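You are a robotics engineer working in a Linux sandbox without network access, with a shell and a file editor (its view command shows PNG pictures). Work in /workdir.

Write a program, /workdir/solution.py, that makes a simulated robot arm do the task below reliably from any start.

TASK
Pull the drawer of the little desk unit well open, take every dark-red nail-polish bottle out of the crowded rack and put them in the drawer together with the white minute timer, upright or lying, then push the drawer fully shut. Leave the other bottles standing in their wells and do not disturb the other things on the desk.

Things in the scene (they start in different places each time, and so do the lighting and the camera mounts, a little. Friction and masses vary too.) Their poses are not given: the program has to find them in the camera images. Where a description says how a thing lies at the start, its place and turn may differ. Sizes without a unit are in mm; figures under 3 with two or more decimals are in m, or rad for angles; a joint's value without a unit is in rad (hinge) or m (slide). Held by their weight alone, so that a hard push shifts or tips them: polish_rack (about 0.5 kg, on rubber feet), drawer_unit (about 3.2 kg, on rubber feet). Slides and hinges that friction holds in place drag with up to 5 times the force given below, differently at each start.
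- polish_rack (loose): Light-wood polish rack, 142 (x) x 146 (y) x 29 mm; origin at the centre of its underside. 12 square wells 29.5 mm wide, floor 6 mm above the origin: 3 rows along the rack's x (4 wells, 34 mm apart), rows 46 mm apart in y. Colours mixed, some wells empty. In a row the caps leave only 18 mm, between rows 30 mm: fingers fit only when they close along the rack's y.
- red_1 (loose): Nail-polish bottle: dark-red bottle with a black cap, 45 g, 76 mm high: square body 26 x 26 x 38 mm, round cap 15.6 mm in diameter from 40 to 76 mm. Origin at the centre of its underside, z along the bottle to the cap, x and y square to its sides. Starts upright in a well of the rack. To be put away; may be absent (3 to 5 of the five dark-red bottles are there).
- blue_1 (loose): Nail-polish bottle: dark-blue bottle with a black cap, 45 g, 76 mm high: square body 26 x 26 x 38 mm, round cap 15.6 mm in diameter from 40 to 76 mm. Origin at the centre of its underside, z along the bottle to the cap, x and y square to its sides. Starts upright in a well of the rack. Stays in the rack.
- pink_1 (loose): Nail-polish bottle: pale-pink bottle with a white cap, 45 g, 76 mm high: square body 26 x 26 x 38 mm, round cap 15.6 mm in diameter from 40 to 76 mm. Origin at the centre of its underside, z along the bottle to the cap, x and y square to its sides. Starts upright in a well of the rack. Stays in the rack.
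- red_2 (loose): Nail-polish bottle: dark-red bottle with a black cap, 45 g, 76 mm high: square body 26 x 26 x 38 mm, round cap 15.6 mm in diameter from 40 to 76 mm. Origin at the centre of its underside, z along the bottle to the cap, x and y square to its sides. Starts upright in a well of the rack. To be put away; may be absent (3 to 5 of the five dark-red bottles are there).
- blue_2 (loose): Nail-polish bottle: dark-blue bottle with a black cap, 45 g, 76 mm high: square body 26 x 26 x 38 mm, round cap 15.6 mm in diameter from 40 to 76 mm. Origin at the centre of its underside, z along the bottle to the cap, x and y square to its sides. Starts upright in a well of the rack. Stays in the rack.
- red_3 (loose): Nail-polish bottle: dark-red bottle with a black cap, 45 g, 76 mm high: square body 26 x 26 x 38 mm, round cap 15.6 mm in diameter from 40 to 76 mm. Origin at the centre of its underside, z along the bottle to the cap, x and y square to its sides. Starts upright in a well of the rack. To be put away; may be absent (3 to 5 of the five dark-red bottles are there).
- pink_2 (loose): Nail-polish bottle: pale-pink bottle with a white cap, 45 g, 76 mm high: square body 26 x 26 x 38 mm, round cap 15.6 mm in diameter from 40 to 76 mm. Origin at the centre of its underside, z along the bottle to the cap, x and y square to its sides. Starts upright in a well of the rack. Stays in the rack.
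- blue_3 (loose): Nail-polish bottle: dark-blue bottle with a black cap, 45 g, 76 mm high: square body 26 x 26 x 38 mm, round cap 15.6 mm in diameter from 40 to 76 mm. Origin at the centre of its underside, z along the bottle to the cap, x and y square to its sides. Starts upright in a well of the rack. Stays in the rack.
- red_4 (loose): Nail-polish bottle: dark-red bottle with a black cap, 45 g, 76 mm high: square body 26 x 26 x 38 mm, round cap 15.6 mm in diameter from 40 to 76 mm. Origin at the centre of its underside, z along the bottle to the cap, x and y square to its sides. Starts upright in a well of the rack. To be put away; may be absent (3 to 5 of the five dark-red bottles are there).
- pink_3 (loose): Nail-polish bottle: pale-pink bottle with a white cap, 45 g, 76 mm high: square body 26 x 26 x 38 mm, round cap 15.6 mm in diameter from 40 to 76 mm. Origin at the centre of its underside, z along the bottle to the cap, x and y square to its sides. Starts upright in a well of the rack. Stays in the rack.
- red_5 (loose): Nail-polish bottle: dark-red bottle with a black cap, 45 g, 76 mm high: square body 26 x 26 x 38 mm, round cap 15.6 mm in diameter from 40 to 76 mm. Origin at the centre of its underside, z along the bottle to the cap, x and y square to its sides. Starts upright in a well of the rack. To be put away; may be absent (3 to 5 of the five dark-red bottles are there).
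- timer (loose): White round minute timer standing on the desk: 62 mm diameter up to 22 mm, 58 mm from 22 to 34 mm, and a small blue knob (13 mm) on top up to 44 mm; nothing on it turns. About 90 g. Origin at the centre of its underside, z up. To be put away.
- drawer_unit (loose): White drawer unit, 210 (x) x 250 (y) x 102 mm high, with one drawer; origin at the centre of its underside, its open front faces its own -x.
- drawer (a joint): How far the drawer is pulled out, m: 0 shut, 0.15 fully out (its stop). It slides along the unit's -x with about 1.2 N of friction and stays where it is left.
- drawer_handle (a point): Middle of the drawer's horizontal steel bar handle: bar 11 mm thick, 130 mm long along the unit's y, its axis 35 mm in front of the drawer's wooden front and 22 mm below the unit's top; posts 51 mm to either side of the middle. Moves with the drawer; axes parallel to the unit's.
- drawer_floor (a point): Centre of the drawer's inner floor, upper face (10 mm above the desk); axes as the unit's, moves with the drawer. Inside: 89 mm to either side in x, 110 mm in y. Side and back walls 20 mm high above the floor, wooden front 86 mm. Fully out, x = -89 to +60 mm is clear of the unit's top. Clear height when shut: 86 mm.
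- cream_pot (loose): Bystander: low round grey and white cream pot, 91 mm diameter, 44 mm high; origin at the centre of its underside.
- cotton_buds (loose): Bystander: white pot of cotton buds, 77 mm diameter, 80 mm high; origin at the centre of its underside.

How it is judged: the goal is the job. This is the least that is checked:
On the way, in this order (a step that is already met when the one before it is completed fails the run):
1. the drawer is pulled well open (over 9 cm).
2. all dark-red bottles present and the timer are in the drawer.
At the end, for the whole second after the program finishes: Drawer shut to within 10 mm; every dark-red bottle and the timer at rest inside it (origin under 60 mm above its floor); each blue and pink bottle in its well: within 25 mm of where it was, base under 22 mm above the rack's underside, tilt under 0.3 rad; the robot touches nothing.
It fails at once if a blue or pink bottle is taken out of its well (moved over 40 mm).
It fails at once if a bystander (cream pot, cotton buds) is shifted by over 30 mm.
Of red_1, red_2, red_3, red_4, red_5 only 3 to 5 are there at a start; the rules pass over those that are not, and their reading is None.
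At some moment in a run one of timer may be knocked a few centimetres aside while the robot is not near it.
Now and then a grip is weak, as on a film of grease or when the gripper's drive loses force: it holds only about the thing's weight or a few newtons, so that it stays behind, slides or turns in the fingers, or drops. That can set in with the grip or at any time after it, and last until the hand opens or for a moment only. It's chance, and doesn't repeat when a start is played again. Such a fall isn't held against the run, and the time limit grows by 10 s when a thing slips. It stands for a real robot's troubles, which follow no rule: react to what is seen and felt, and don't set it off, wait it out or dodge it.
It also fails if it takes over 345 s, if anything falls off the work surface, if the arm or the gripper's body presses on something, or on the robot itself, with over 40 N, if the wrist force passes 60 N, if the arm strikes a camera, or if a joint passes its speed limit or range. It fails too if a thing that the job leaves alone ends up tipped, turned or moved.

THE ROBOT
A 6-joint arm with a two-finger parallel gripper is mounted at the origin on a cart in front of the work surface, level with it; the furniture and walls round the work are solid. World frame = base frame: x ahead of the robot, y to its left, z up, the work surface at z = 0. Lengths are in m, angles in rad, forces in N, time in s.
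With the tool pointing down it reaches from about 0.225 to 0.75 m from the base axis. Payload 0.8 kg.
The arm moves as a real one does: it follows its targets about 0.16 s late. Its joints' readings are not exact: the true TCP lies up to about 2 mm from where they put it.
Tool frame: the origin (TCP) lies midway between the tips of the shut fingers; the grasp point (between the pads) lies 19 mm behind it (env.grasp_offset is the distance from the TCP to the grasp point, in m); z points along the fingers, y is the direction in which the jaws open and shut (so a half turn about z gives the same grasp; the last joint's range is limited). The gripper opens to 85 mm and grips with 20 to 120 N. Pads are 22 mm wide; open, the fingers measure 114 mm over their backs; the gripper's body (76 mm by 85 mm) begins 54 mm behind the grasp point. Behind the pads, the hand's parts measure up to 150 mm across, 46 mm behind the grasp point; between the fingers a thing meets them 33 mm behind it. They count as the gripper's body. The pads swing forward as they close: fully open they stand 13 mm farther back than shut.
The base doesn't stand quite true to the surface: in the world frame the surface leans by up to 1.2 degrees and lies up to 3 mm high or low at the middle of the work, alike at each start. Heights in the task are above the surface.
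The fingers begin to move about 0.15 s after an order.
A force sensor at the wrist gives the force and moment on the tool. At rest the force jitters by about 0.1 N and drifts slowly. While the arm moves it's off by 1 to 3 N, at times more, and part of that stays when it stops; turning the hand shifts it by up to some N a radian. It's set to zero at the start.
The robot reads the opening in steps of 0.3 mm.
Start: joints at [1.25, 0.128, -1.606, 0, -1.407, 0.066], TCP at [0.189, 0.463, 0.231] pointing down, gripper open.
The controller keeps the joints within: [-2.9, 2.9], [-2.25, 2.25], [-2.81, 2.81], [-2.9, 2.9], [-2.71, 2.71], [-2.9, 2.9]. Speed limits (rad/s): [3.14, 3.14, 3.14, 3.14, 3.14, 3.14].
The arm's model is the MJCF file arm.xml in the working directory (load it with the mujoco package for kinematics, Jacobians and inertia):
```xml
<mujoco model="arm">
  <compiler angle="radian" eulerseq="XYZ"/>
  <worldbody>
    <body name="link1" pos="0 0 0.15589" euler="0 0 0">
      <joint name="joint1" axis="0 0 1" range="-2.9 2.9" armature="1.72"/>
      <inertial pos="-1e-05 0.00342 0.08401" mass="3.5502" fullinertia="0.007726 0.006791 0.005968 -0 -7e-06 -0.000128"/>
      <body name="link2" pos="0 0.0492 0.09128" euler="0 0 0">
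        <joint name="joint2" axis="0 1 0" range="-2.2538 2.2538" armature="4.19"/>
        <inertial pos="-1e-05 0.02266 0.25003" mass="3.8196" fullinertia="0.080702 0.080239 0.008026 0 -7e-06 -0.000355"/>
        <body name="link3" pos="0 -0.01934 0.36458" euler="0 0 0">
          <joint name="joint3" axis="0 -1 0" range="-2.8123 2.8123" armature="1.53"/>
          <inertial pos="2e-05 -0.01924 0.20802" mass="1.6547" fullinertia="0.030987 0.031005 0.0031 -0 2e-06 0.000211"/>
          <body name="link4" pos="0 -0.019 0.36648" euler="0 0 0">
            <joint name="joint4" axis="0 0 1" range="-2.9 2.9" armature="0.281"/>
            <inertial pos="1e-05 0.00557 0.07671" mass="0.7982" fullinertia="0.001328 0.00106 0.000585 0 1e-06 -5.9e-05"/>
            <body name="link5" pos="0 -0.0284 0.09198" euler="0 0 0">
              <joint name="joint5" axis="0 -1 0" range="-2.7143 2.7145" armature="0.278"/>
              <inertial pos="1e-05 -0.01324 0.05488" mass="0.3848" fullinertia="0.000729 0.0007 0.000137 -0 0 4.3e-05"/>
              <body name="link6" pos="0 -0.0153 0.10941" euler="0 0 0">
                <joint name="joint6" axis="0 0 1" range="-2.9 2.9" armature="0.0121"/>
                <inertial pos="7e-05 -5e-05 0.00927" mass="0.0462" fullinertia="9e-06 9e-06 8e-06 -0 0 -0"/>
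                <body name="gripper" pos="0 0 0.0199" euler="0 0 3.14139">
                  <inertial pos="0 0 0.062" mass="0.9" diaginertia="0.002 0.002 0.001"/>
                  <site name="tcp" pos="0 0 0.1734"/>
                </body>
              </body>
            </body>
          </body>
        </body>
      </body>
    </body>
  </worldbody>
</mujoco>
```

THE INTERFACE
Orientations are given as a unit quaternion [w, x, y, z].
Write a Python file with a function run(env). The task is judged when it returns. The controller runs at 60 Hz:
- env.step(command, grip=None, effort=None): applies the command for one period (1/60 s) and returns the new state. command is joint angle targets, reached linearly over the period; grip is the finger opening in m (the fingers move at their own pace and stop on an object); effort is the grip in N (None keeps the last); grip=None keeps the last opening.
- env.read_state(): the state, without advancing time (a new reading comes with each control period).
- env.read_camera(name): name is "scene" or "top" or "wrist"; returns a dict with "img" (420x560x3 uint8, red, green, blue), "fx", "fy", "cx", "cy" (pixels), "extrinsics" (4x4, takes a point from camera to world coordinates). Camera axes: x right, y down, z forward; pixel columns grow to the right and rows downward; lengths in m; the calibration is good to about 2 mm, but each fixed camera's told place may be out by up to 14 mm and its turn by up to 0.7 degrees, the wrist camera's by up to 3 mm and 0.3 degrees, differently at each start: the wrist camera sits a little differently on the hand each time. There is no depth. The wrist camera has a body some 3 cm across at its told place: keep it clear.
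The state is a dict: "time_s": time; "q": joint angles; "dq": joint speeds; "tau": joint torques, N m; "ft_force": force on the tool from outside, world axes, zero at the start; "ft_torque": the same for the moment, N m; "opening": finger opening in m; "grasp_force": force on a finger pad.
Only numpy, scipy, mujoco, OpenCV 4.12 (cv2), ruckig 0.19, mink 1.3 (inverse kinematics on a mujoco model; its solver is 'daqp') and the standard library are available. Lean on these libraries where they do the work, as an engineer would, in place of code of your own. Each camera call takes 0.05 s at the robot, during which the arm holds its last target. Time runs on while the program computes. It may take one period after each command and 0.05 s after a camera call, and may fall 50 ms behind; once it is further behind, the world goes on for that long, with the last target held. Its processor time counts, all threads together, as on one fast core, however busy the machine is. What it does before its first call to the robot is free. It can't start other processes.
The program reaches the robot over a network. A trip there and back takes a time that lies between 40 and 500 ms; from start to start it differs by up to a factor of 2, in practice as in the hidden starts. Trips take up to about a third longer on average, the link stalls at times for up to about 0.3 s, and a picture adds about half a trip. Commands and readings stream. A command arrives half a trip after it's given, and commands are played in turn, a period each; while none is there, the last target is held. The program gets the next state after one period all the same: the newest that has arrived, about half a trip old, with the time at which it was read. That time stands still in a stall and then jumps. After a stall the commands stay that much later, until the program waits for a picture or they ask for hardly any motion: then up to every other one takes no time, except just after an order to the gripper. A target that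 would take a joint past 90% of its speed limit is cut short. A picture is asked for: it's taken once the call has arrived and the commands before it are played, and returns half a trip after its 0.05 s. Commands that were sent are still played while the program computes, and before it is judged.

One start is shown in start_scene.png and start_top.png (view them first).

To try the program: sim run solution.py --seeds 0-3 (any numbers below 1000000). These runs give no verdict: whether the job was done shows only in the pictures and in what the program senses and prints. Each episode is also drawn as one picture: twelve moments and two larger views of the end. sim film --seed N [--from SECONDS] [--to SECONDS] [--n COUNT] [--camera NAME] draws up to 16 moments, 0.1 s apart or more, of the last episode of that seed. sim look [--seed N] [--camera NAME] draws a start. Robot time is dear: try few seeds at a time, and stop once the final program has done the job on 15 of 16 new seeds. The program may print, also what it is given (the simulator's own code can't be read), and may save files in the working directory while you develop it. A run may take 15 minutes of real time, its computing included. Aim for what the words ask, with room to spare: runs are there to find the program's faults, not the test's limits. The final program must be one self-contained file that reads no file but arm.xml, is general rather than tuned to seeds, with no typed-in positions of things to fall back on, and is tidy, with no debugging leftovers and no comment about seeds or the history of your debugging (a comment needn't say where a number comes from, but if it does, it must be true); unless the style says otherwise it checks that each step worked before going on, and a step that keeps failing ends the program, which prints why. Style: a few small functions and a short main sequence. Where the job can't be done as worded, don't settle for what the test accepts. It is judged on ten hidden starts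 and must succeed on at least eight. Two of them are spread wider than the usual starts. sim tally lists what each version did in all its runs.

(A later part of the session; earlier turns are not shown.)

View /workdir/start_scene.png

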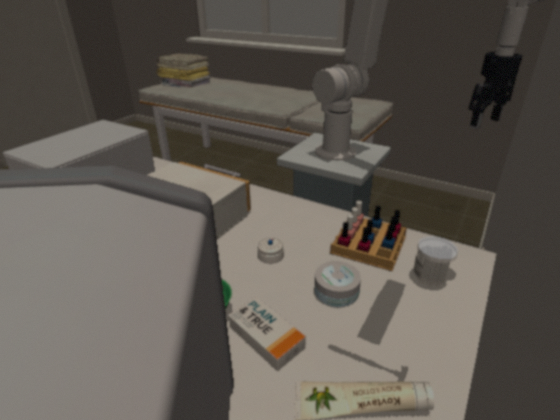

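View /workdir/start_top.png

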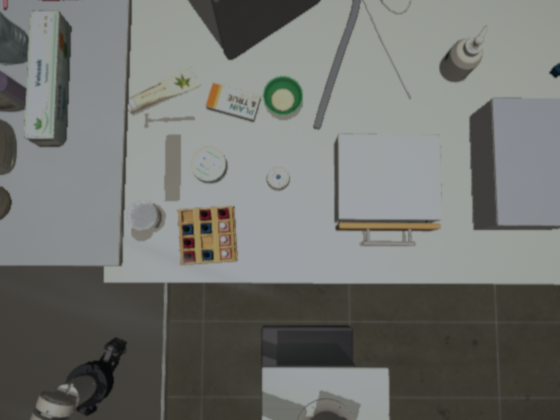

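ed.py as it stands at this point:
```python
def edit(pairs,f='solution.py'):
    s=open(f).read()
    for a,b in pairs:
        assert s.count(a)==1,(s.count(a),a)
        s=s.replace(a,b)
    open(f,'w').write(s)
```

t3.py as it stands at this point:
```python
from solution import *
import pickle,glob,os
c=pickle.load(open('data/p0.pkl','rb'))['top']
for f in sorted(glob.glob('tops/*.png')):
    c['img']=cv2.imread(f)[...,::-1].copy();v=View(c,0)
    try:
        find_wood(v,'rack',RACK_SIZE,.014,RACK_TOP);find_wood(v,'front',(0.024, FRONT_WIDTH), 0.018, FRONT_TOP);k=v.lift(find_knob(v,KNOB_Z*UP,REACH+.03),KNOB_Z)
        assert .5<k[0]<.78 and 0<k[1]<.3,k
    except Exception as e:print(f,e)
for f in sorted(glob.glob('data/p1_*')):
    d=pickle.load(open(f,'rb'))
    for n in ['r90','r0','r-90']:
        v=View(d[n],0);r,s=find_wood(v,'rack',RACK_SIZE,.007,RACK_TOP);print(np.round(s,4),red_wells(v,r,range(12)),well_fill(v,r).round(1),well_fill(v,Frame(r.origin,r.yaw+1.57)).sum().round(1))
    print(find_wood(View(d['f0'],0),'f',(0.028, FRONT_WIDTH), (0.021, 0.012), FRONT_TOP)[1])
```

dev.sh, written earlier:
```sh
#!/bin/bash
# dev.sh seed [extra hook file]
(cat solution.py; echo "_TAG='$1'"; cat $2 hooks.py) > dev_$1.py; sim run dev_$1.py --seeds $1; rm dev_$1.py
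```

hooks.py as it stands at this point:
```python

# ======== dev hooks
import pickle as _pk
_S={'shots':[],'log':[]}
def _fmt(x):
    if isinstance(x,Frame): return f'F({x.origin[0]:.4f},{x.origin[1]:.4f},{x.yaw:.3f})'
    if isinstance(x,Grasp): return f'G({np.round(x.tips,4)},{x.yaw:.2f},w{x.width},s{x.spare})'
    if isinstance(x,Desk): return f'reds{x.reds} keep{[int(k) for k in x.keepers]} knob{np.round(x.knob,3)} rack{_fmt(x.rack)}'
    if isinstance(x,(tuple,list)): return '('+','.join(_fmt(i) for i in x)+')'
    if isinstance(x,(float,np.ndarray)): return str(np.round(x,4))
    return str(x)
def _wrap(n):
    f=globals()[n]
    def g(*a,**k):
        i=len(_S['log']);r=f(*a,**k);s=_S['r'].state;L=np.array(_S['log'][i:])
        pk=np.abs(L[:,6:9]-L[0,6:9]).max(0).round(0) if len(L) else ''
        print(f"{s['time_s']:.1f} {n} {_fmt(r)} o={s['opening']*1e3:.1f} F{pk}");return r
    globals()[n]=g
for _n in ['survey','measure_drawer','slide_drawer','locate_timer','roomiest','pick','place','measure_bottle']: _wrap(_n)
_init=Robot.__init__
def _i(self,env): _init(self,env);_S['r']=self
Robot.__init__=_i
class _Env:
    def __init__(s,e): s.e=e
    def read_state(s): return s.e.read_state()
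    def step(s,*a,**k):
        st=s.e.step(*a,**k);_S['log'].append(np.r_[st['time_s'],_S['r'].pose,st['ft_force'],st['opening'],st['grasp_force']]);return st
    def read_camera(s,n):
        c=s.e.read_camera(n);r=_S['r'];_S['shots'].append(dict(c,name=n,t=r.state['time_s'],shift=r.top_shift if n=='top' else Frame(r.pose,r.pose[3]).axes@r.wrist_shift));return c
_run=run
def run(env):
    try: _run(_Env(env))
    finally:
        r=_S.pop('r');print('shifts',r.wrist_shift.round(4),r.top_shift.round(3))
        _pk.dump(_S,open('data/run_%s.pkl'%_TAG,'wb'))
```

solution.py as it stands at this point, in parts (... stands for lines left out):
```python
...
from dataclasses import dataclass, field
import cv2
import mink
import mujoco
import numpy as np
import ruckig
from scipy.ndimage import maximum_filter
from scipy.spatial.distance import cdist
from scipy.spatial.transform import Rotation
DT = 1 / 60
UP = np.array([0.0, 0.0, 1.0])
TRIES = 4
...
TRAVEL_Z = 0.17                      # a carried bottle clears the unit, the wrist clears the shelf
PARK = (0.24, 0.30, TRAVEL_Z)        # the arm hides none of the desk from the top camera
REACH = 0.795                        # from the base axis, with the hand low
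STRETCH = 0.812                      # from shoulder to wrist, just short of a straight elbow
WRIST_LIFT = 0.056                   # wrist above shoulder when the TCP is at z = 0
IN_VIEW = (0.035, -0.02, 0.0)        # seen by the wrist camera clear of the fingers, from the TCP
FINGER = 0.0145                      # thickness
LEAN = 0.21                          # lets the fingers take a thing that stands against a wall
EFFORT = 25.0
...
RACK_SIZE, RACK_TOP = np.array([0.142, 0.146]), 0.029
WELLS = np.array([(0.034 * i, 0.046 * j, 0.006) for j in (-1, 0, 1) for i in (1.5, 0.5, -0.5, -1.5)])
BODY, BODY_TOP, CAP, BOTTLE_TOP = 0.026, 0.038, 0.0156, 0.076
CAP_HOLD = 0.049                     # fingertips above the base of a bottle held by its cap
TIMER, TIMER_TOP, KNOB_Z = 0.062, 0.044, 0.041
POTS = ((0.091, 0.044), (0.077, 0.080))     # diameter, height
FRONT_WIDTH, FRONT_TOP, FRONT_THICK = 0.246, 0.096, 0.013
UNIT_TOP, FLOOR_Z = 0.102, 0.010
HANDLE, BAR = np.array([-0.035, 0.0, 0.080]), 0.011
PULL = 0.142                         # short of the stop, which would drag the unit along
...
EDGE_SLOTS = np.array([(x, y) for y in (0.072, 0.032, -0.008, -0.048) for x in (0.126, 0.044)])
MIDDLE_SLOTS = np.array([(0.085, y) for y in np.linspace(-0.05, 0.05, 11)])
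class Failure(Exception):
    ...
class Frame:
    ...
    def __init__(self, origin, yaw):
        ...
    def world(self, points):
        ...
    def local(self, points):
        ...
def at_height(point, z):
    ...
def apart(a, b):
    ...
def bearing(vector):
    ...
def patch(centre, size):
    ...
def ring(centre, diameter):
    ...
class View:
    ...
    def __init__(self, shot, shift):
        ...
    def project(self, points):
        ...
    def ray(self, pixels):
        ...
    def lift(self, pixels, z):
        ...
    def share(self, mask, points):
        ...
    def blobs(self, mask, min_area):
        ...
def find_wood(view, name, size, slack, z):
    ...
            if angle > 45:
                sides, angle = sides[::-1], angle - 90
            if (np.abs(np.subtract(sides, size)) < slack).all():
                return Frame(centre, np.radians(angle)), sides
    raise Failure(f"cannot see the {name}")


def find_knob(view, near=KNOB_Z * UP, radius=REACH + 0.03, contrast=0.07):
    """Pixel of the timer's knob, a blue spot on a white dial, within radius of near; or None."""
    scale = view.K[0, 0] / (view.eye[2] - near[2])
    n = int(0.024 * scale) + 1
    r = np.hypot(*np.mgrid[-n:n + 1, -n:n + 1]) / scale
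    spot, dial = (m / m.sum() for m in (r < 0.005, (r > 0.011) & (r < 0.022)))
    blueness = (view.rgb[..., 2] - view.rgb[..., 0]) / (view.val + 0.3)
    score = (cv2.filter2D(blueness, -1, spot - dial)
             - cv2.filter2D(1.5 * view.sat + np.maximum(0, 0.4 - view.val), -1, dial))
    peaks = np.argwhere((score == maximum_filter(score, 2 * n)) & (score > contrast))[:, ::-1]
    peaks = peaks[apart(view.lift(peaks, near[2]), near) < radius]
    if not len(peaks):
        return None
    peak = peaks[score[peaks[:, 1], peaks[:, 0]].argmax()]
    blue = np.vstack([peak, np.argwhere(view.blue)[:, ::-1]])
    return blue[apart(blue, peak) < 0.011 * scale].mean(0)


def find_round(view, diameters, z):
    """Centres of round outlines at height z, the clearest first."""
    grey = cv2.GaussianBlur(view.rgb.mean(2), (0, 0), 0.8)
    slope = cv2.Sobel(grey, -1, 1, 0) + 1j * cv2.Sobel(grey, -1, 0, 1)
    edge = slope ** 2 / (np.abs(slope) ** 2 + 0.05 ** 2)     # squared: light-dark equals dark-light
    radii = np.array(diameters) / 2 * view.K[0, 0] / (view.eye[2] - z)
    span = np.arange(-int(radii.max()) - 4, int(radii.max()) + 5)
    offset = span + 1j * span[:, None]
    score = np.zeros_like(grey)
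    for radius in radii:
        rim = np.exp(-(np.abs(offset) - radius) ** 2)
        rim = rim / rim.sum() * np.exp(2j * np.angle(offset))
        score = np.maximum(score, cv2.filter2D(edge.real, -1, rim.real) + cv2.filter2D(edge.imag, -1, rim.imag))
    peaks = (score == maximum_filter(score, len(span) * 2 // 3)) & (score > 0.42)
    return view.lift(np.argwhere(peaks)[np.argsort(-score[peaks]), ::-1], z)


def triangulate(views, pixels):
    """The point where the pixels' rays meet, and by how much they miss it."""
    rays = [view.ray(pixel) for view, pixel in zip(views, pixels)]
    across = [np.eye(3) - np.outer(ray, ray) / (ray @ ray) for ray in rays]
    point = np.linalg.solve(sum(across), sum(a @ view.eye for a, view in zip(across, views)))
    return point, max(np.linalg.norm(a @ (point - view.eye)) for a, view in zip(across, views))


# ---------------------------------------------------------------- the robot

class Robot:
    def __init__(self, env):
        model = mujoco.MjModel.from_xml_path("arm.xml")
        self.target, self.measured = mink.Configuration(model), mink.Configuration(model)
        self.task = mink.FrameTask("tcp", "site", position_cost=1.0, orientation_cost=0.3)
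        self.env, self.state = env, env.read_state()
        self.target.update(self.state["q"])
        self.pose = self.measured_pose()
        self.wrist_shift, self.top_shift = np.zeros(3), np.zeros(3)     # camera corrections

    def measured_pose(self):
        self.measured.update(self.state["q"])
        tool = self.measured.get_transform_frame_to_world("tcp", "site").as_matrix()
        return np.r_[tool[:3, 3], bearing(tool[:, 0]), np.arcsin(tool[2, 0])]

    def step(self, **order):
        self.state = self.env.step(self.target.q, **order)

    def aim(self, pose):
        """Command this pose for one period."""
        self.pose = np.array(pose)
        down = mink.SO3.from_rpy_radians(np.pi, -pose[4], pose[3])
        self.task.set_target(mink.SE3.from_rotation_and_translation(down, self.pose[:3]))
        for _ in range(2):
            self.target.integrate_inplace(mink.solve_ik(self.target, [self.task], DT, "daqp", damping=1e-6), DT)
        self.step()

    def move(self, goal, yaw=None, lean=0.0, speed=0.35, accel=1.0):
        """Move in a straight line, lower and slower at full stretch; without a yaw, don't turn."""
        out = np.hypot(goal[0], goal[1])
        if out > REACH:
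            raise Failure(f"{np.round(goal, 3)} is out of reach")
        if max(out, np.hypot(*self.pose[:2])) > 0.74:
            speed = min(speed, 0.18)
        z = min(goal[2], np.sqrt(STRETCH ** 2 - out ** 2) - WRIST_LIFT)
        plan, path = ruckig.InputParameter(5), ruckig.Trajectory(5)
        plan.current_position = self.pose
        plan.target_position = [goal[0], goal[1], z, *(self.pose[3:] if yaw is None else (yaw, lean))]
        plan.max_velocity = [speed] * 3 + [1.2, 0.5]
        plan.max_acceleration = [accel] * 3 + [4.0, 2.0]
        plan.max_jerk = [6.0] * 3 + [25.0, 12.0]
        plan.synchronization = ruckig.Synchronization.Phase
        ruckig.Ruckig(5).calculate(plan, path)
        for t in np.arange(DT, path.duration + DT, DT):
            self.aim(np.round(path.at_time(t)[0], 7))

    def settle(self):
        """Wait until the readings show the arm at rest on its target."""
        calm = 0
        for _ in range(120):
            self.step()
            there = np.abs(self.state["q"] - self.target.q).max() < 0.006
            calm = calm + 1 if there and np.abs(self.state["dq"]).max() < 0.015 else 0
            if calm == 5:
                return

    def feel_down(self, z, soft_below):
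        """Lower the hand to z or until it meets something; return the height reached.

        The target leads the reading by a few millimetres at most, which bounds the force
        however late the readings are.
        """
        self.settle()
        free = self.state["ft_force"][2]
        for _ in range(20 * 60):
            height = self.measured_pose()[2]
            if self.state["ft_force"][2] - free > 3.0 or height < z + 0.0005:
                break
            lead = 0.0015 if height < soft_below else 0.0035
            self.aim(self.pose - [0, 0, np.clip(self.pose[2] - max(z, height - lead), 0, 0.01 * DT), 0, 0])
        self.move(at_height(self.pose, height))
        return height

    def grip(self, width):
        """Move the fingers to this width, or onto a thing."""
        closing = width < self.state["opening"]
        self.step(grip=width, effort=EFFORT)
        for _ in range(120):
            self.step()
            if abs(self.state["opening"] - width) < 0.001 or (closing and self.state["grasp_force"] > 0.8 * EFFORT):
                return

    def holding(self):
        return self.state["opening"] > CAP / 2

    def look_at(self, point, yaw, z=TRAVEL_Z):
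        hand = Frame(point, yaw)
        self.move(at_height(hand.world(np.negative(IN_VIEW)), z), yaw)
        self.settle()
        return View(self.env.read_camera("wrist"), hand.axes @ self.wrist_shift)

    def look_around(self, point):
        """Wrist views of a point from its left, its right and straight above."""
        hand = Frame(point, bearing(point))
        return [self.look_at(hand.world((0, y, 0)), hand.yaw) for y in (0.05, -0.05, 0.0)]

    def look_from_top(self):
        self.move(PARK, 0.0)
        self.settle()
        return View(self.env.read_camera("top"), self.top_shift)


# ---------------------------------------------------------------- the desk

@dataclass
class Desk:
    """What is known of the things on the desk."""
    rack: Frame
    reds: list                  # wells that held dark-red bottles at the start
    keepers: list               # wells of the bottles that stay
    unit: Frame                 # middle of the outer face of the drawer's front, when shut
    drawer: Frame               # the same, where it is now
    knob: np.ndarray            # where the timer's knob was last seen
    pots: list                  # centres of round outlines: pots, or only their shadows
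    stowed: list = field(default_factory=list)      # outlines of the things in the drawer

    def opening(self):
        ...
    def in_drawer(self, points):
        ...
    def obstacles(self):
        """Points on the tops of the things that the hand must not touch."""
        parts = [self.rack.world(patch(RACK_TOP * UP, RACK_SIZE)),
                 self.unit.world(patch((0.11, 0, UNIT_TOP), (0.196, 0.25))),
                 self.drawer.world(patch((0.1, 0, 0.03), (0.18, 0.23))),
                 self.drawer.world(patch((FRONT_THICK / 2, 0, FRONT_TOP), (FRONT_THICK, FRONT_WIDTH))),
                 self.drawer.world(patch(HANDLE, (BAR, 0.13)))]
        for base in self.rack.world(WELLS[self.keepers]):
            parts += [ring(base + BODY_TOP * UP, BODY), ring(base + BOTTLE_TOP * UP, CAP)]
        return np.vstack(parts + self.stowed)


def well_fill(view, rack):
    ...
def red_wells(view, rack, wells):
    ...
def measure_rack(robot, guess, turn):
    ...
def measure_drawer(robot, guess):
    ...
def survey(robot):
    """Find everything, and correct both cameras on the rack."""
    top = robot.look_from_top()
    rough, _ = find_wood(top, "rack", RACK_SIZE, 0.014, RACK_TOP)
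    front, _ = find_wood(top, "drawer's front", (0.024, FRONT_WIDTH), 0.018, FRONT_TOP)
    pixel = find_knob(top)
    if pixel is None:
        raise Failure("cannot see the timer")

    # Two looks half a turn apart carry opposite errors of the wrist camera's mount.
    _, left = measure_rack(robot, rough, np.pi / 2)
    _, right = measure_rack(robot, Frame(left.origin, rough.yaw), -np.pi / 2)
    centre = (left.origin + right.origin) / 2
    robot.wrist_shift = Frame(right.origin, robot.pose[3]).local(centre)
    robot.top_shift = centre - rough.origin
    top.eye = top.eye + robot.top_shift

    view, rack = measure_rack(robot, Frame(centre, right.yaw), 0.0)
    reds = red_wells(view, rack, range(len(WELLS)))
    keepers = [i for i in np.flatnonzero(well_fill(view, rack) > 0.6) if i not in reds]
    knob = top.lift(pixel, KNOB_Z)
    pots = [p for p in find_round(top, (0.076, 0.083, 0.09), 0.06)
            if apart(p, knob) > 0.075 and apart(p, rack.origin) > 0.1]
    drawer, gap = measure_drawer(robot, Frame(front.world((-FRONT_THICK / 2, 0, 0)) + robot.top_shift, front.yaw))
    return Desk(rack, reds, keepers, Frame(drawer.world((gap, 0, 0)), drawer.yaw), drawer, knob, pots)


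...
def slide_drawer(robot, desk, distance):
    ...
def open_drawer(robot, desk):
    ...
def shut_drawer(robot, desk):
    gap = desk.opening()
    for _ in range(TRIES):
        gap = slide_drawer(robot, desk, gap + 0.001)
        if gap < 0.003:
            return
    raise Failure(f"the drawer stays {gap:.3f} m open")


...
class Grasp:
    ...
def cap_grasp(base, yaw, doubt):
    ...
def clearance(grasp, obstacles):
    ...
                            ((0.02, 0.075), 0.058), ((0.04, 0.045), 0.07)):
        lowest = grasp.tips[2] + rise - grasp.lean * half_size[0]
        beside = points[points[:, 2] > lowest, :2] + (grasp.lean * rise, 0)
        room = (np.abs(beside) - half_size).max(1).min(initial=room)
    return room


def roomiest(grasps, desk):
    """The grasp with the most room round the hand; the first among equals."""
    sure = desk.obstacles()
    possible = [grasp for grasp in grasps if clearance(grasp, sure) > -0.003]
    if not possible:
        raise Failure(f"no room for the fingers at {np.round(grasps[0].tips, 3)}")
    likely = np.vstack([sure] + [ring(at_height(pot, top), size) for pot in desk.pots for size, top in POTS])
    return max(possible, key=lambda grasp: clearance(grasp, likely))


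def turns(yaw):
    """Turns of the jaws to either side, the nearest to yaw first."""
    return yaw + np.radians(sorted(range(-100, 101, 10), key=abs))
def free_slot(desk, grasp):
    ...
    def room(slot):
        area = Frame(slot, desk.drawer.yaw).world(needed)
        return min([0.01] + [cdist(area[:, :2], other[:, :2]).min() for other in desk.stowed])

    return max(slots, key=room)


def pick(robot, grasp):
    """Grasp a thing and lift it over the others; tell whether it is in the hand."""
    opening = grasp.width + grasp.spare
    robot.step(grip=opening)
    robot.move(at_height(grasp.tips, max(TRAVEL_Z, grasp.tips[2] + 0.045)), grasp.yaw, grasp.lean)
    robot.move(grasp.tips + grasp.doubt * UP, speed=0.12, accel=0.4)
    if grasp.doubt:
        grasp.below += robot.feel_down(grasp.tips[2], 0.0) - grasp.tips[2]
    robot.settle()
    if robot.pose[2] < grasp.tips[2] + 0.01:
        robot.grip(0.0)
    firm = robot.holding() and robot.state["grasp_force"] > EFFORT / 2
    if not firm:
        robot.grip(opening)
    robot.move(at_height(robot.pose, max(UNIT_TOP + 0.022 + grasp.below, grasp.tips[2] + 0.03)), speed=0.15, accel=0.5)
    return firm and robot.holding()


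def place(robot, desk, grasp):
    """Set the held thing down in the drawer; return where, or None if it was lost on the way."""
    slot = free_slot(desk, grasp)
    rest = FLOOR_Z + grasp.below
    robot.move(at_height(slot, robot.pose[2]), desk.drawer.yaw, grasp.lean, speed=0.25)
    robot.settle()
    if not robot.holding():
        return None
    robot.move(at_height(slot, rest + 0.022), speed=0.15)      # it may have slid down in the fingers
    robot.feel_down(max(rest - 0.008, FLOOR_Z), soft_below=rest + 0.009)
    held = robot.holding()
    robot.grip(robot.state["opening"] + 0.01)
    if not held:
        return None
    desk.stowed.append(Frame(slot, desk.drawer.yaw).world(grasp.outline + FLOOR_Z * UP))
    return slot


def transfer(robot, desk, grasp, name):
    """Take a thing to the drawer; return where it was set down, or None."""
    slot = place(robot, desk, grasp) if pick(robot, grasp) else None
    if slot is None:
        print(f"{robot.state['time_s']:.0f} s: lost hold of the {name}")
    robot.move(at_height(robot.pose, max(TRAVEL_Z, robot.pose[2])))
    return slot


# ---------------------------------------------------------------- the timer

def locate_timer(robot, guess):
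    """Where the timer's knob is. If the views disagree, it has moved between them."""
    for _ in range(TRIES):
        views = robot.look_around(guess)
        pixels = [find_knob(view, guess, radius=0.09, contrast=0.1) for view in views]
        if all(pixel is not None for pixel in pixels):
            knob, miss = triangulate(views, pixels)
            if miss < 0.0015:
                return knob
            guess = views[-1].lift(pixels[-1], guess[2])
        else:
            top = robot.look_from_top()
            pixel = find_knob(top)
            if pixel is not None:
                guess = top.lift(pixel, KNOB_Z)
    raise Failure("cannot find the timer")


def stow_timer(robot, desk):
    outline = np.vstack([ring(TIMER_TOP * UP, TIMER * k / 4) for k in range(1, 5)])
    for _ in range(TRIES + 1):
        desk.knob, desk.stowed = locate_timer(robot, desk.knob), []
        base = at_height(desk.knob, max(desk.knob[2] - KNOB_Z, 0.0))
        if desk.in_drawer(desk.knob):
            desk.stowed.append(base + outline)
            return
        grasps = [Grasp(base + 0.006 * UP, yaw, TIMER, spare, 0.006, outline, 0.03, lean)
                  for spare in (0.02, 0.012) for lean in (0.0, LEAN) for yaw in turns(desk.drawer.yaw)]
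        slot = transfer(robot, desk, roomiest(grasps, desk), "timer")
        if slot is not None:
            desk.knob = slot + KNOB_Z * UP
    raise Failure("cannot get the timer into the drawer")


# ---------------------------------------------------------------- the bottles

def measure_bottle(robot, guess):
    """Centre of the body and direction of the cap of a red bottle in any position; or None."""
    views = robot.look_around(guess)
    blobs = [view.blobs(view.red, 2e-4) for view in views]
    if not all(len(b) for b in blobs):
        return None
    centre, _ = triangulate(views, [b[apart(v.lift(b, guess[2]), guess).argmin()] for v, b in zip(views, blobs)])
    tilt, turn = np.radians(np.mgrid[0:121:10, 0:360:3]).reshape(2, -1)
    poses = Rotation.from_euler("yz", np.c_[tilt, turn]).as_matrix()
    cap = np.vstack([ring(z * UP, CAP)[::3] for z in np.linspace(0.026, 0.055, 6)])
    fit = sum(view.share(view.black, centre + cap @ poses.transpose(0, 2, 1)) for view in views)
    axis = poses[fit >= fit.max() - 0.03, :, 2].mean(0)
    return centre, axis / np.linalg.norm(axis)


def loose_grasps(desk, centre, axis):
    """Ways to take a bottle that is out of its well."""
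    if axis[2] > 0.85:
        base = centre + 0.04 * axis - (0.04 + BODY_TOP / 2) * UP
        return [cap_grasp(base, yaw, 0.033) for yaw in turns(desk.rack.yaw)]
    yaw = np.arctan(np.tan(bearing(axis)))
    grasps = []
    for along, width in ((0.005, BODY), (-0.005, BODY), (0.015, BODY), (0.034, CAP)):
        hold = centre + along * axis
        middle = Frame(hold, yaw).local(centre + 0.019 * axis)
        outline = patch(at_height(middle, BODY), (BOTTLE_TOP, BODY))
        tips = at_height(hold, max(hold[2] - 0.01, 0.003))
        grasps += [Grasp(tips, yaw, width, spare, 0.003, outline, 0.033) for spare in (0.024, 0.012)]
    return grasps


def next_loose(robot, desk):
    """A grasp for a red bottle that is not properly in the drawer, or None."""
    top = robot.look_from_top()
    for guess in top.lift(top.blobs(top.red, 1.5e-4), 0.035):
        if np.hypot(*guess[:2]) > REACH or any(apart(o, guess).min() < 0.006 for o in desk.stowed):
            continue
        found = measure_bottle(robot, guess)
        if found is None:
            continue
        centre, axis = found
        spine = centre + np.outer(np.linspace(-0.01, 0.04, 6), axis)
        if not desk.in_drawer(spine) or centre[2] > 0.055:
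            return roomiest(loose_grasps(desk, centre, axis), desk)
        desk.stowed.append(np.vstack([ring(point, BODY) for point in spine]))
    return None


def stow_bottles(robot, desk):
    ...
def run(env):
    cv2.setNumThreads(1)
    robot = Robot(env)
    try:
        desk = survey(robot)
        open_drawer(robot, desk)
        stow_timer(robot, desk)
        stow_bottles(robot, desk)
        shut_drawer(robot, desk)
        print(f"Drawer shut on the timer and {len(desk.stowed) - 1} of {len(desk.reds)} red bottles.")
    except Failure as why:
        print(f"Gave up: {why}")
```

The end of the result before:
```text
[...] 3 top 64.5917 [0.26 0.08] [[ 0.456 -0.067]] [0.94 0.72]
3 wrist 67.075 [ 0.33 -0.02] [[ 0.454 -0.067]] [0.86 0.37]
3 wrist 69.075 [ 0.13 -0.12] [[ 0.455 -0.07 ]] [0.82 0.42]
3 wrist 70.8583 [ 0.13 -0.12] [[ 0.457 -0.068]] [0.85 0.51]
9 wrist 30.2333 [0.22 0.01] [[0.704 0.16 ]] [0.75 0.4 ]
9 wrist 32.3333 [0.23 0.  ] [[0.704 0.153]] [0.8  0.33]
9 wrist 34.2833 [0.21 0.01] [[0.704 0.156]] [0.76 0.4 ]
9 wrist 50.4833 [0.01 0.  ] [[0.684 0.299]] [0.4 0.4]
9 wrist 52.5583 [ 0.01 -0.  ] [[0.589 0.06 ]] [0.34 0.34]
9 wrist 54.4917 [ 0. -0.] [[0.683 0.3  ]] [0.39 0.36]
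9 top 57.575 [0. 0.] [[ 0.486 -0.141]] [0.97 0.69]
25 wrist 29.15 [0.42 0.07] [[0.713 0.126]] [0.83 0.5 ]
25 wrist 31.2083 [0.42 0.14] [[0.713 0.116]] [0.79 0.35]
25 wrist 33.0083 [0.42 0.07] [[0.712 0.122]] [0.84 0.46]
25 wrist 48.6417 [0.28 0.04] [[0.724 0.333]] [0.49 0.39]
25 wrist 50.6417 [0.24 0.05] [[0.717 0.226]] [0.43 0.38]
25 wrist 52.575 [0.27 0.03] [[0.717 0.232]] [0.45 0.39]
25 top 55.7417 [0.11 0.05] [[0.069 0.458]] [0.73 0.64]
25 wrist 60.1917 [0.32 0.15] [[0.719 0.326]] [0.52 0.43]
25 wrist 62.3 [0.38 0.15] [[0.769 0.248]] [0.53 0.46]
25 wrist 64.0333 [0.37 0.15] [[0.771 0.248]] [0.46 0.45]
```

```bash
cd /workdir; python3 - <<'E'
from ed import edit
def block(a,b,new):
    s=open('solution.py').read();i=s.index(a);j=s.index(b,i);open('solution.py','w').write(s[:i]+new+s[j:])
edit([
("def find_knob(view, near=KNOB_Z * UP, radius=REACH + 0.03, contrast=0.07):","def find_knob(view, near=KNOB_Z * UP, radius=REACH + 0.03):"),
("score > contrast","score > 0.095"),
("1.5 * view.sat + np.maximum(0, 0.4 - view.val)","1.5 * (view.sat + np.maximum(0, 0.3 - view.val))"),
("def find_round(view, diameters, z):\n    \"\"\"Centres of round outlines at height z, the clearest first.","def find_round(view, diameters, z, clarity):\n    \"\"\"Centres of round outlines at height z, the clearest first (a whole circle has clarity 1)."),
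("score > 0.42","score > clarity"),
("def triangulate(",'''def find_disc(view, near=KNOB_Z * UP, radius=REACH, others=()):
    """Pixel of the timer's round face, whichever is up, within radius of near; or None."""
    for centre in find_round(view, TIMER_FACES, near[2], 0.6):
        if apart(centre, near) < radius and all(apart(centre, other) > 0.015 for other in others):
            return view.project(centre)
    return None


def triangulate('''),
("POTS = (","TIMER_FACES = (0.056, 0.059, 0.062)\nPOTS = ("),
("""    stowed: list = field(default_factory=list)      # outlines of the things in the drawer
""","""    lookalikes: list            # centres of round outlines of the timer's size that are not the timer
    timer: list = field(default_factory=list)       # its outline, once it is in the drawer
    bottles: list = field(default_factory=list)     # outlines of the bottles in the drawer
"""),
("    keepers: list               # wells of the bottles that stay\n","    waiting: list               # those that still do\n    keepers: list               # wells of the bottles that stay\n"),
("WELLS[self.keepers]","WELLS[self.keepers + self.waiting]"),
("        return np.vstack(parts + self.stowed)\n","""        return np.vstack(parts + self.timer + self.bottles)

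    def obstacles_and_pots(self):
        return np.vstack([self.obstacles()] + [ring(at_height(pot, top), size)
                                               for pot in self.pots for size, top in POTS])
"""),
("0.09), 0.06)","0.09), 0.06, 0.42)"),
("rack.origin) > 0.1]\n","rack.origin) > 0.1]\n    lookalikes = [p for p in find_round(top, TIMER_FACES, KNOB_Z, 0.5) if apart(p, knob) > 0.03]\n"),
("    return Desk(rack, reds, keepers, Frame(drawer.world((gap, 0, 0)), drawer.yaw), drawer, knob, pots)","    unit = Frame(drawer.world((gap, 0, 0)), drawer.yaw)\n    return Desk(rack, reds, reds, keepers, unit, drawer, knob, pots, lookalikes)"),
("    knob = top.lift(pixel, KNOB_Z)\n    pots","    if not reds:\n        raise Failure(\"cannot see any dark-red bottle in the rack\")\n    knob = top.lift(pixel, KNOB_Z)\n    pots"),
("if gap < 0.003:","if gap < 0.0025:"),
("for other in desk.stowed])","for other in desk.timer + desk.bottles])"),
("""{len(desk.stowed) - 1} of""","{len(desk.bottles)} of"),
])
block("def roomiest","def turns",'''def roomiest(grasps, desk):
    """The grasp with the most room round the hand, the first among equals; None if none fits."""
    sure, likely = desk.obstacles(), desk.obstacles_and_pots()
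    possible = [grasp for grasp in grasps if clearance(grasp, sure) > -0.003]
    return max(possible, key=lambda grasp: clearance(grasp, likely), default=None)


''')
block("def pick(","def measure_bottle",'''def pick(robot, grasp):
    """Close the fingers on a thing; tell whether they hold it firmly."""
    opening = grasp.width + grasp.spare
    robot.step(grip=opening)
    robot.move(at_height(grasp.tips, max(TRAVEL_Z, grasp.tips[2] + 0.045)), grasp.yaw, grasp.lean)
    robot.move(grasp.tips + grasp.doubt * UP, speed=0.12, accel=0.4)
    if grasp.doubt:
        short = robot.feel_down(grasp.tips[2], soft_below=0.008) - grasp.tips[2]
        if short > 0.012:
            return False
        robot.move(grasp.tips + (short + 0.001) * UP)
    robot.settle()
    robot.grip(0.0)
    if robot.holding() and robot.state["grasp_force"] > EFFORT / 2:
        return True
    robot.grip(opening)
    return False


def carry(robot, desk, grasp, slot):
    """Bring the held thing over the slot; tell whether it is still in the hand.

    It goes no higher than needed, and round the unit's corner to the drawer's low side wall.
    """
    obstacles = desk.obstacles_and_pots()
    side = np.clip(desk.drawer.local(grasp.tips)[1], -0.185, 0.185)
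    stops = [desk.drawer.world((MIDDLE_SLOTS[0, 0], side, 0))] if abs(side) > 0.13 else []
    for stop in stops + [slot]:
        off_path = cdist(obstacles[:, :2], np.linspace(robot.pose[:2], stop[:2], 30)).min(1)
        z = max(obstacles[off_path < 0.048, 2].max(initial=RACK_TOP) + 0.02 + grasp.below,
                obstacles[off_path < 0.095, 2].max(initial=0.0) - 0.03)
        if robot.holding():
            robot.move(at_height(robot.pose, z), speed=0.15, accel=0.5)
        if robot.holding():
            robot.move(at_height(stop, z), desk.drawer.yaw, grasp.lean, speed=0.25, accel=0.7)
    robot.settle()
    return robot.holding()


def set_down(robot, grasp):
    """Lower the held thing to the drawer's floor and let go; tell whether it was held till then."""
    rest = FLOOR_Z + grasp.below
    robot.move(at_height(robot.pose, rest + 0.026), speed=0.12)      # it may have slid down in the fingers
    robot.feel_down(max(rest - 0.008, FLOOR_Z), soft_below=rest + 0.009)
    held = robot.holding()
    robot.grip(robot.state["opening"] + 0.01)
    return held


def transfer(robot, desk, grasp, name):
    """Take a thing to the drawer; return where it was set down, or None."""
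    slot = free_slot(desk, grasp)
    done = pick(robot, grasp) and carry(robot, desk, grasp, slot) and set_down(robot, grasp)
    if not done:
        print(f"{robot.state['time_s']:.0f} s: missed or lost the {name}")
    robot.move(at_height(robot.pose, max(TRAVEL_Z, robot.pose[2])))
    return slot if done else None


# ---------------------------------------------------------------- the timer

def locate_timer(robot, desk):
    """The middle of the timer's top. If the views disagree, it has moved between them."""
    guess = desk.knob
    for _ in range(TRIES):
        views = robot.look_around(guess)
        for find in (find_knob, find_disc):
            pixels = [find(view, guess, 0.09) for view in views]
            if all(pixel is not None for pixel in pixels):
                point, miss = triangulate(views, pixels)
                if miss < 0.0015 and point[2] > KNOB_Z / 2:
                    return point
        top = robot.look_from_top()
        pixel = find_knob(top)
        if pixel is None:
            pixel = find_disc(top, others=desk.lookalikes)
        if pixel is not None:
            guess = top.lift(pixel, KNOB_Z)
    raise Failure("cannot find the timer")


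def stow_timer(robot, desk):
    outline = np.vstack([ring(TIMER_TOP * UP, TIMER * k / 4) for k in range(1, 5)])
    for attempt in range(TRIES + 1):
        desk.knob = locate_timer(robot, desk)
        base = at_height(desk.knob, max(desk.knob[2] - KNOB_Z, 0.0))
        if desk.in_drawer(ring(desk.knob, 0.02)):
            desk.timer = [base + outline]
            return
        doubt = TIMER if attempt else 0.03          # after a fall it may stand on its rim
        grasp = roomiest([Grasp(base + 0.006 * UP, yaw, TIMER, spare, 0.006, outline, doubt, lean)
                          for spare in (0.02, 0.012) for lean in (0.0, LEAN) for yaw in turns(desk.drawer.yaw)], desk)
        if grasp is None:
            raise Failure("no room for the fingers round the timer")
        slot = transfer(robot, desk, grasp, "timer") if attempt < TRIES else None
        if slot is not None:
            desk.knob = slot + KNOB_Z * UP
    raise Failure("cannot get the timer into the drawer")


# ---------------------------------------------------------------- the bottles

''')
block("def next_loose","def run",'''def find_strays(robot, desk):
    """Note which red bottles are in the drawer; return grasps for those that have fallen elsewhere."""
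    top = robot.look_from_top()
    desk.bottles = [outline for outline in desk.bottles if top.share(top.red, outline * (1, 1, 0) + 0.04 * UP) > 0.1]
    known = desk.bottles + [ring(base, CAP) for base in desk.rack.world(WELLS[desk.waiting])]
    grasps = []
    for guess in top.lift(top.blobs(top.red, 1.5e-4), 0.04):
        if np.hypot(*guess[:2]) > REACH or any(apart(outline, guess).min() < 0.01 for outline in known):
            continue
        found = measure_bottle(robot, guess)
        if found is None:
            continue
        centre, axis = found
        spine = centre + np.outer(np.linspace(-0.01, 0.045, 6), axis)
        if desk.in_drawer(spine) and centre[2] < 0.055:
            desk.bottles.append(np.vstack([ring(point, BODY) for point in spine]))
        else:
            grasps += stray_grasps(desk, centre, axis)
    return grasps


def stow_bottles(robot, desk):
    """Move red bottles to the drawer until none is left in a well or lies about."""
    misses = 0
    for _ in range(len(desk.reds) + 2 * TRIES):
        desk.waiting = red_wells(robot.look_at(desk.rack.origin, desk.rack.yaw), desk.rack, desk.reds)
        missing = len(desk.waiting) + len(desk.bottles) < len(desk.reds)
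        strays = find_strays(robot, desk) if missing or not desk.waiting else []
        if not strays and not desk.waiting:
            return
        grasp = roomiest(strays, desk)
        if grasp is None:
            if not desk.waiting:
                raise Failure("no room for the fingers round a fallen bottle")
            well = desk.waiting[misses % len(desk.waiting)]
            grasp = cap_grasp(desk.rack.world(WELLS[well]), desk.rack.yaw, doubt=0.05 if strays else 0.0)
        slot = transfer(robot, desk, grasp, "bottle")
        if slot is None:
            misses += 1
        else:
            desk.bottles.append(Frame(slot, desk.drawer.yaw).world(grasp.outline + FLOOR_Z * UP))
    raise Failure("cannot get all red bottles into the drawer")


''')
edit([("def loose_grasps","def stray_grasps")])
E
python3 t3.py | head -5; sed -i "s/'pick','place'/'pick','carry','set_down'/" hooks.py
echo "_PLAN={0:1.9,2:1.05,4:1.85}" > pl25.py; echo "_PLAN={0:3.2,2:1.6,4:0.8}" > pl4.py; echo "_PLAN={0:1.5,2:1.4,4:3.9}" > pl9.py
for s in 25 4 9; do ./dev.sh $s "pl$s.py inj.py" > log_$s.txt 2>&1 & done; wait; cat log_{25,4,9}.txt | grep -v measure_drawer
```

```text
[0.1415 0.1441] [2, 3, 7, 11] [1.  1.  1.  1.  0.  0.8 0.7 1.  0.  1.  0.8 1. ] 4.4
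[0.1415 0.144 ] [2, 3, 7, 11] [1.  1.  0.8 1.  0.  1.  0.9 0.9 0.  0.8 1.  1. ] 4.2
[0.1415 0.1449] [2, 3, 7, 11] [1.  1.  1.  1.  0.  0.9 1.  0.8 0.  0.8 1.  1. ] 4.2
(0.015286266803741455, 0.24735604226589203)
[0.14   0.1429] [0, 1, 5, 9] [1. 1. 1. 1. 1. 1. 1. 1. 0. 1. 1. 0.] 4.6
seed 25: ran (201.2 s, 0.42 s of it while the program computed)
  peaks (forces smoothed over 0.04 s; joint_speed as a share of its limit): {'wrist_N': 20.79, 'joint_speed': 0.69}
  printed:
    15.2 survey reds[0, 6, 9] keep[1, 3, 4, 7, 10, 11] knob[0.709 0.124 0.041] rackF(0.5122,0.1779,-0.080) o=85.3 F[2. 2. 2.]
    26.4 slide_drawer 0.0276 o=24.0 F[6. 3. 6.]
    33.0 locate_timer [0.7078 0.1203 0.0397] o=24.0 F[2. 2. 2.]
    33.0 roomiest G([0.7078 0.1203 0.006 ],0.10,w0.062,s0.02) o=24.0 F
    42.4 pick True o=60.7 F[ 2.  4. 12.]
    DROP at [0.559 0.082 0.108 0.097 0.   ]
    46.3 carry False o=0.0 F[3. 2. 4.]
    46 s: missed or lost the timer
    62.4 locate_timer [0.5165 0.0726 0.0371] o=0.0 F[4. 3. 3.]
    62.4 roomiest G([0.5165 0.0726 0.006 ],1.49,w0.062,s0.02) o=0.0 F
    77.3 pick True o=60.7 F[3. 2. 9.]
    81.8 carry True o=60.7 F[2. 2. 5.]
    88.1 set_down True o=69.7 F[1. 1. 4.]
    94.6 locate_timer [ 0.4815 -0.1778  0.0493] o=70.6 F[2. 2. 2.]
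    97.3 roomiest None o=70.6 F
    101.2 pick True o=14.7 F[2. 1. 3.]
    DROP at [ 0.559  0.128  0.151 -0.08   0.   ]
    104.3 carry False o=0.0 F[1. 2. 6.]
    104 s: missed or lost the bottle
    105.9 roomiest None o=0.0 F
    109.8 pick True o=14.7 F[1. 1. 1.]
    113.9 carry True o=14.7 F[2. 2. 3.]
    121.4 set_down True o=24.0 F[ 2.  1. 10.]
    124.2 roomiest None o=24.6 F
    128.0 pick True o=14.7 F[1. 1. 2.]
    DROP at [0.469 0.081 0.151 0.071 0.   ]
    132.3 carry False o=0.0 F[2. 2. 5.]
    132 s: missed or lost the bottle
    143.2 measure_bottle ([0.4602 0.016  0.0251],[-0.2414 -0.9687 -0.0581]) o=0.0 F[2. 2. 3.]
    143.2 roomiest G([0.4614 0.0209 0.0154],1.33,w0.026,s0.024) o=0.0 F
    153.7 pick True o=25.8 F[1. 2. 3.]
    158.2 carry True o=25.8 F[2. 3. 3.]
    163.0 set_down True o=34.9 F[ 5.  3. 20.]
    166.0 roomiest None o=35.7 F
    169.8 pick True o=14.7 F[2. 1. 1.]
    173.8 carry True o=14.7 F[1. 2. 4.]
    181.9 set_down True o=24.6 F[ 3.  1. 12.]
    199.2 slide_drawer -0.0002 o=24.0 F[6. 5. 5.]
    Drawer shut on the timer and 3 of 3 red bottles.
    shifts [ 0.0006 -0.0024  0.    ] [0.016 0.004 0.   ]
seed 25 drawn, picture: /workdir/pics/film_15_25.png
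1 run
seed 4: ran (207.99 s, 0.4 s of it while the program computed)
  peaks (forces smoothed over 0.04 s; joint_speed as a share of its limit): {'wrist_N': 26.16, 'joint_speed': 0.69}
  printed:
    14.8 survey reds[1, 5, 9, 11] keep[0, 2, 3, 4, 7, 10] knob[0.637 0.179 0.041] rackF(0.5225,0.3247,-0.274) o=85.3 F[6. 7. 2.]
    26.1 slide_drawer 0.0258 o=24.0 F[6. 6. 6.]
    32.3 locate_timer [0.6389 0.1749 0.0368] o=24.0 F[2. 3. 2.]
    32.3 roomiest G([0.6389 0.1749 0.006 ],-0.09,w0.062,s0.02) o=24.0 F
    41.3 pick True o=60.7 F[3. 4. 6.]
    DROP at [ 0.53  -0.204  0.072 -0.088  0.   ]
    45.2 carry True o=63.6 F[3. 2. 5.]
    67.2 set_down False o=9.4 F[ 5.  6. 26.]
    67 s: missed or lost the timer
    83.3 locate_timer [ 0.5419 -0.1882  0.0485] o=10.0 F[3. 3. 3.]
    86.4 roomiest None o=10.0 F
    90.0 pick True o=14.7 F[1. 2. 2.]
    94.5 carry True o=14.7 F[1. 2. 5.]
    100.9 set_down True o=24.0 F[2. 1. 8.]
    104.2 roomiest None o=24.6 F
    107.7 pick True o=14.7 F[1. 1. 2.]
    DROP at [ 0.542  0.238  0.151 -0.221  0.   ]
    111.1 carry False o=0.0 F[2. 2. 5.]
    111 s: missed or lost the bottle
    121.9 measure_bottle ([0.5339 0.1286 0.0172],[-0.101  -0.9606 -0.2588]) o=0.0 F[3. 2. 2.]
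    121.9 roomiest G([0.5334 0.1238 0.006 ],1.47,w0.026,s0.024) o=0.0 F
    132.0 pick True o=25.5 F[2. 5. 2.]
    136.9 carry True o=25.5 F[3. 6. 2.]
    142.2 set_down True o=34.6 F[3. 1. 9.]
    145.7 roomiest None o=35.5 F
    149.3 pick True o=14.4 F[2. 1. 1.]
    DROP at [ 0.486  0.383  0.143 -0.274  0.   ]
    152.8 carry False o=0.0 F[3. 2. 2.]
    153 s: missed or lost the bottle
    155.3 roomiest None o=0.0 F
    159.0 pick True o=14.7 F[1. 2. 4.]
    164.1 carry True o=14.7 F[2. 2. 5.]
    170.6 set_down True o=23.7 F[ 2.  2. 10.]
    174.0 roomiest None o=24.6 F
    177.4 pick True o=14.4 F[1. 1. 1.]
    182.8 carry True o=14.4 F[3. 2. 3.]
    189.0 set_down True o=24.0 F[2. 2. 9.]
    206.1 slide_drawer -0.0002 o=24.0 F[8. 8. 7.]
    Drawer shut on the timer and 4 of 4 red bottles.
    shifts [-0.001  -0.0003  0.    ] [ 0.012 -0.001  0.   ]
seed 4 drawn, picture: /workdir/pics/film_16_4.png
1 run
seed 9: ran (301.67 s, 0.46 s of it while the program computed)
  peaks (forces smoothed over 0.04 s; joint_speed as a share of its limit): {'wrist_N': 40.01, 'joint_speed': 0.65}
  printed:
    15.8 survey reds[0, 2, 5, 11] keep[3, 4, 6, 7, 9, 10] knob[0.701 0.157 0.041] rackF(0.4573,0.2421,0.207) o=85.3 F[7. 4. 2.]
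    27.5 slide_drawer 0.0268 o=24.0 F[6. 5. 3.]
    34.3 locate_timer [0.6998 0.1555 0.0415] o=24.0 F[2. 3. 2.]
    34.3 roomiest G([0.6998 0.1555 0.0065],0.13,w0.062,s0.02) o=24.0 F
    44.3 pick True o=60.7 F[ 2.  1. 10.]
    DROP at [0.588 0.124 0.072 0.131 0.   ]
    48.6 carry False o=0.0 F[3. 2. 3.]
    49 s: missed or lost the timer
    66.0 locate_timer [0.5285 0.1086 0.0395] o=0.0 F[3. 2. 2.]
    66.0 roomiest G([0.5285 0.1086 0.006 ],-0.74,w0.062,s0.02) o=0.0 F
    81.8 pick True o=60.7 F[ 8.  2. 10.]
    86.0 carry True o=60.7 F[ 9.  2. 12.]
    92.9 set_down True o=69.7 F[ 2.  2. 10.]
    99.6 locate_timer [ 0.5066 -0.1406  0.0511] o=70.6 F[3. 2. 3.]
    102.5 roomiest None o=70.6 F
    106.7 pick True o=14.7 F[2. 1. 2.]
    DROP at [0.505 0.174 0.151 0.185 0.   ]
    110.0 carry False o=0.0 F[2. 2. 4.]
    110 s: missed or lost the bottle
    120.8 measure_bottle ([0.5007 0.1512 0.0192],[0. 0. 1.]) o=0.0 F[3. 2. 2.]
    120.8 roomiest G([0.5007 0.1512 0.0492],0.21,w0.0156,s0.014) o=0.0 F
    131.1 pick True o=14.7 F[2. 1. 1.]
    135.1 carry True o=14.7 F[2. 2. 1.]
    142.8 set_down True o=24.0 F[ 2.  1. 10.]
    145.6 roomiest None o=24.6 F
    149.7 pick True o=14.7 F[1. 1. 1.]
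    DROP at [ 0.45  -0.025  0.165  0.131  0.   ]
    154.0 carry True o=14.7 F[1. 2. 3.]
    165.6 set_down False o=9.1 F[1. 1. 2.]
    166 s: missed or lost the bottle
    177.7 measure_bottle ([ 0.4576 -0.0144  0.0391],[-0.3104  0.8085 -0.5   ]) o=10.0 F[2. 2. 2.]
    177.7 roomiest None o=10.0 F
    190.9 pick True o=14.7 F[2. 2. 2.]
    194.9 carry True o=14.7 F[2. 2. 1.]
    217.5 set_down True o=24.0 F[ 4.  4. 22.]
    229.7 measure_bottle ([ 0.4526 -0.0952  0.0321],[ 0.1801 -0.8471 -0.5   ]) o=24.6 F[2. 2. 2.]
    229.7 roomiest None o=24.6 F
    234.6 pick True o=14.4 F[2. 2. 2.]
    239.2 carry True o=14.4 F[2. 2. 2.]
    246.6 set_down True o=23.4 F[ 2.  2. 10.]
    265.5 slide_drawer 0.0137 o=24.0 F[31.  4. 25.]
    276.8 slide_drawer 0.0146 o=24.0 F[28.  5. 22.]
    288.2 slide_drawer 0.0146 o=24.0 F[28.  5. 21.]
    299.5 slide_drawer 0.0152 o=24.0 F[28.  4. 20.]
    Gave up: the drawer stays 0.015 m open
    shifts [-0.0008  0.0016  0.    ] [-0.012 -0.005  0.   ]
seed 9 drawn, picture: /workdir/pics/film_17_9.png
1 run
```

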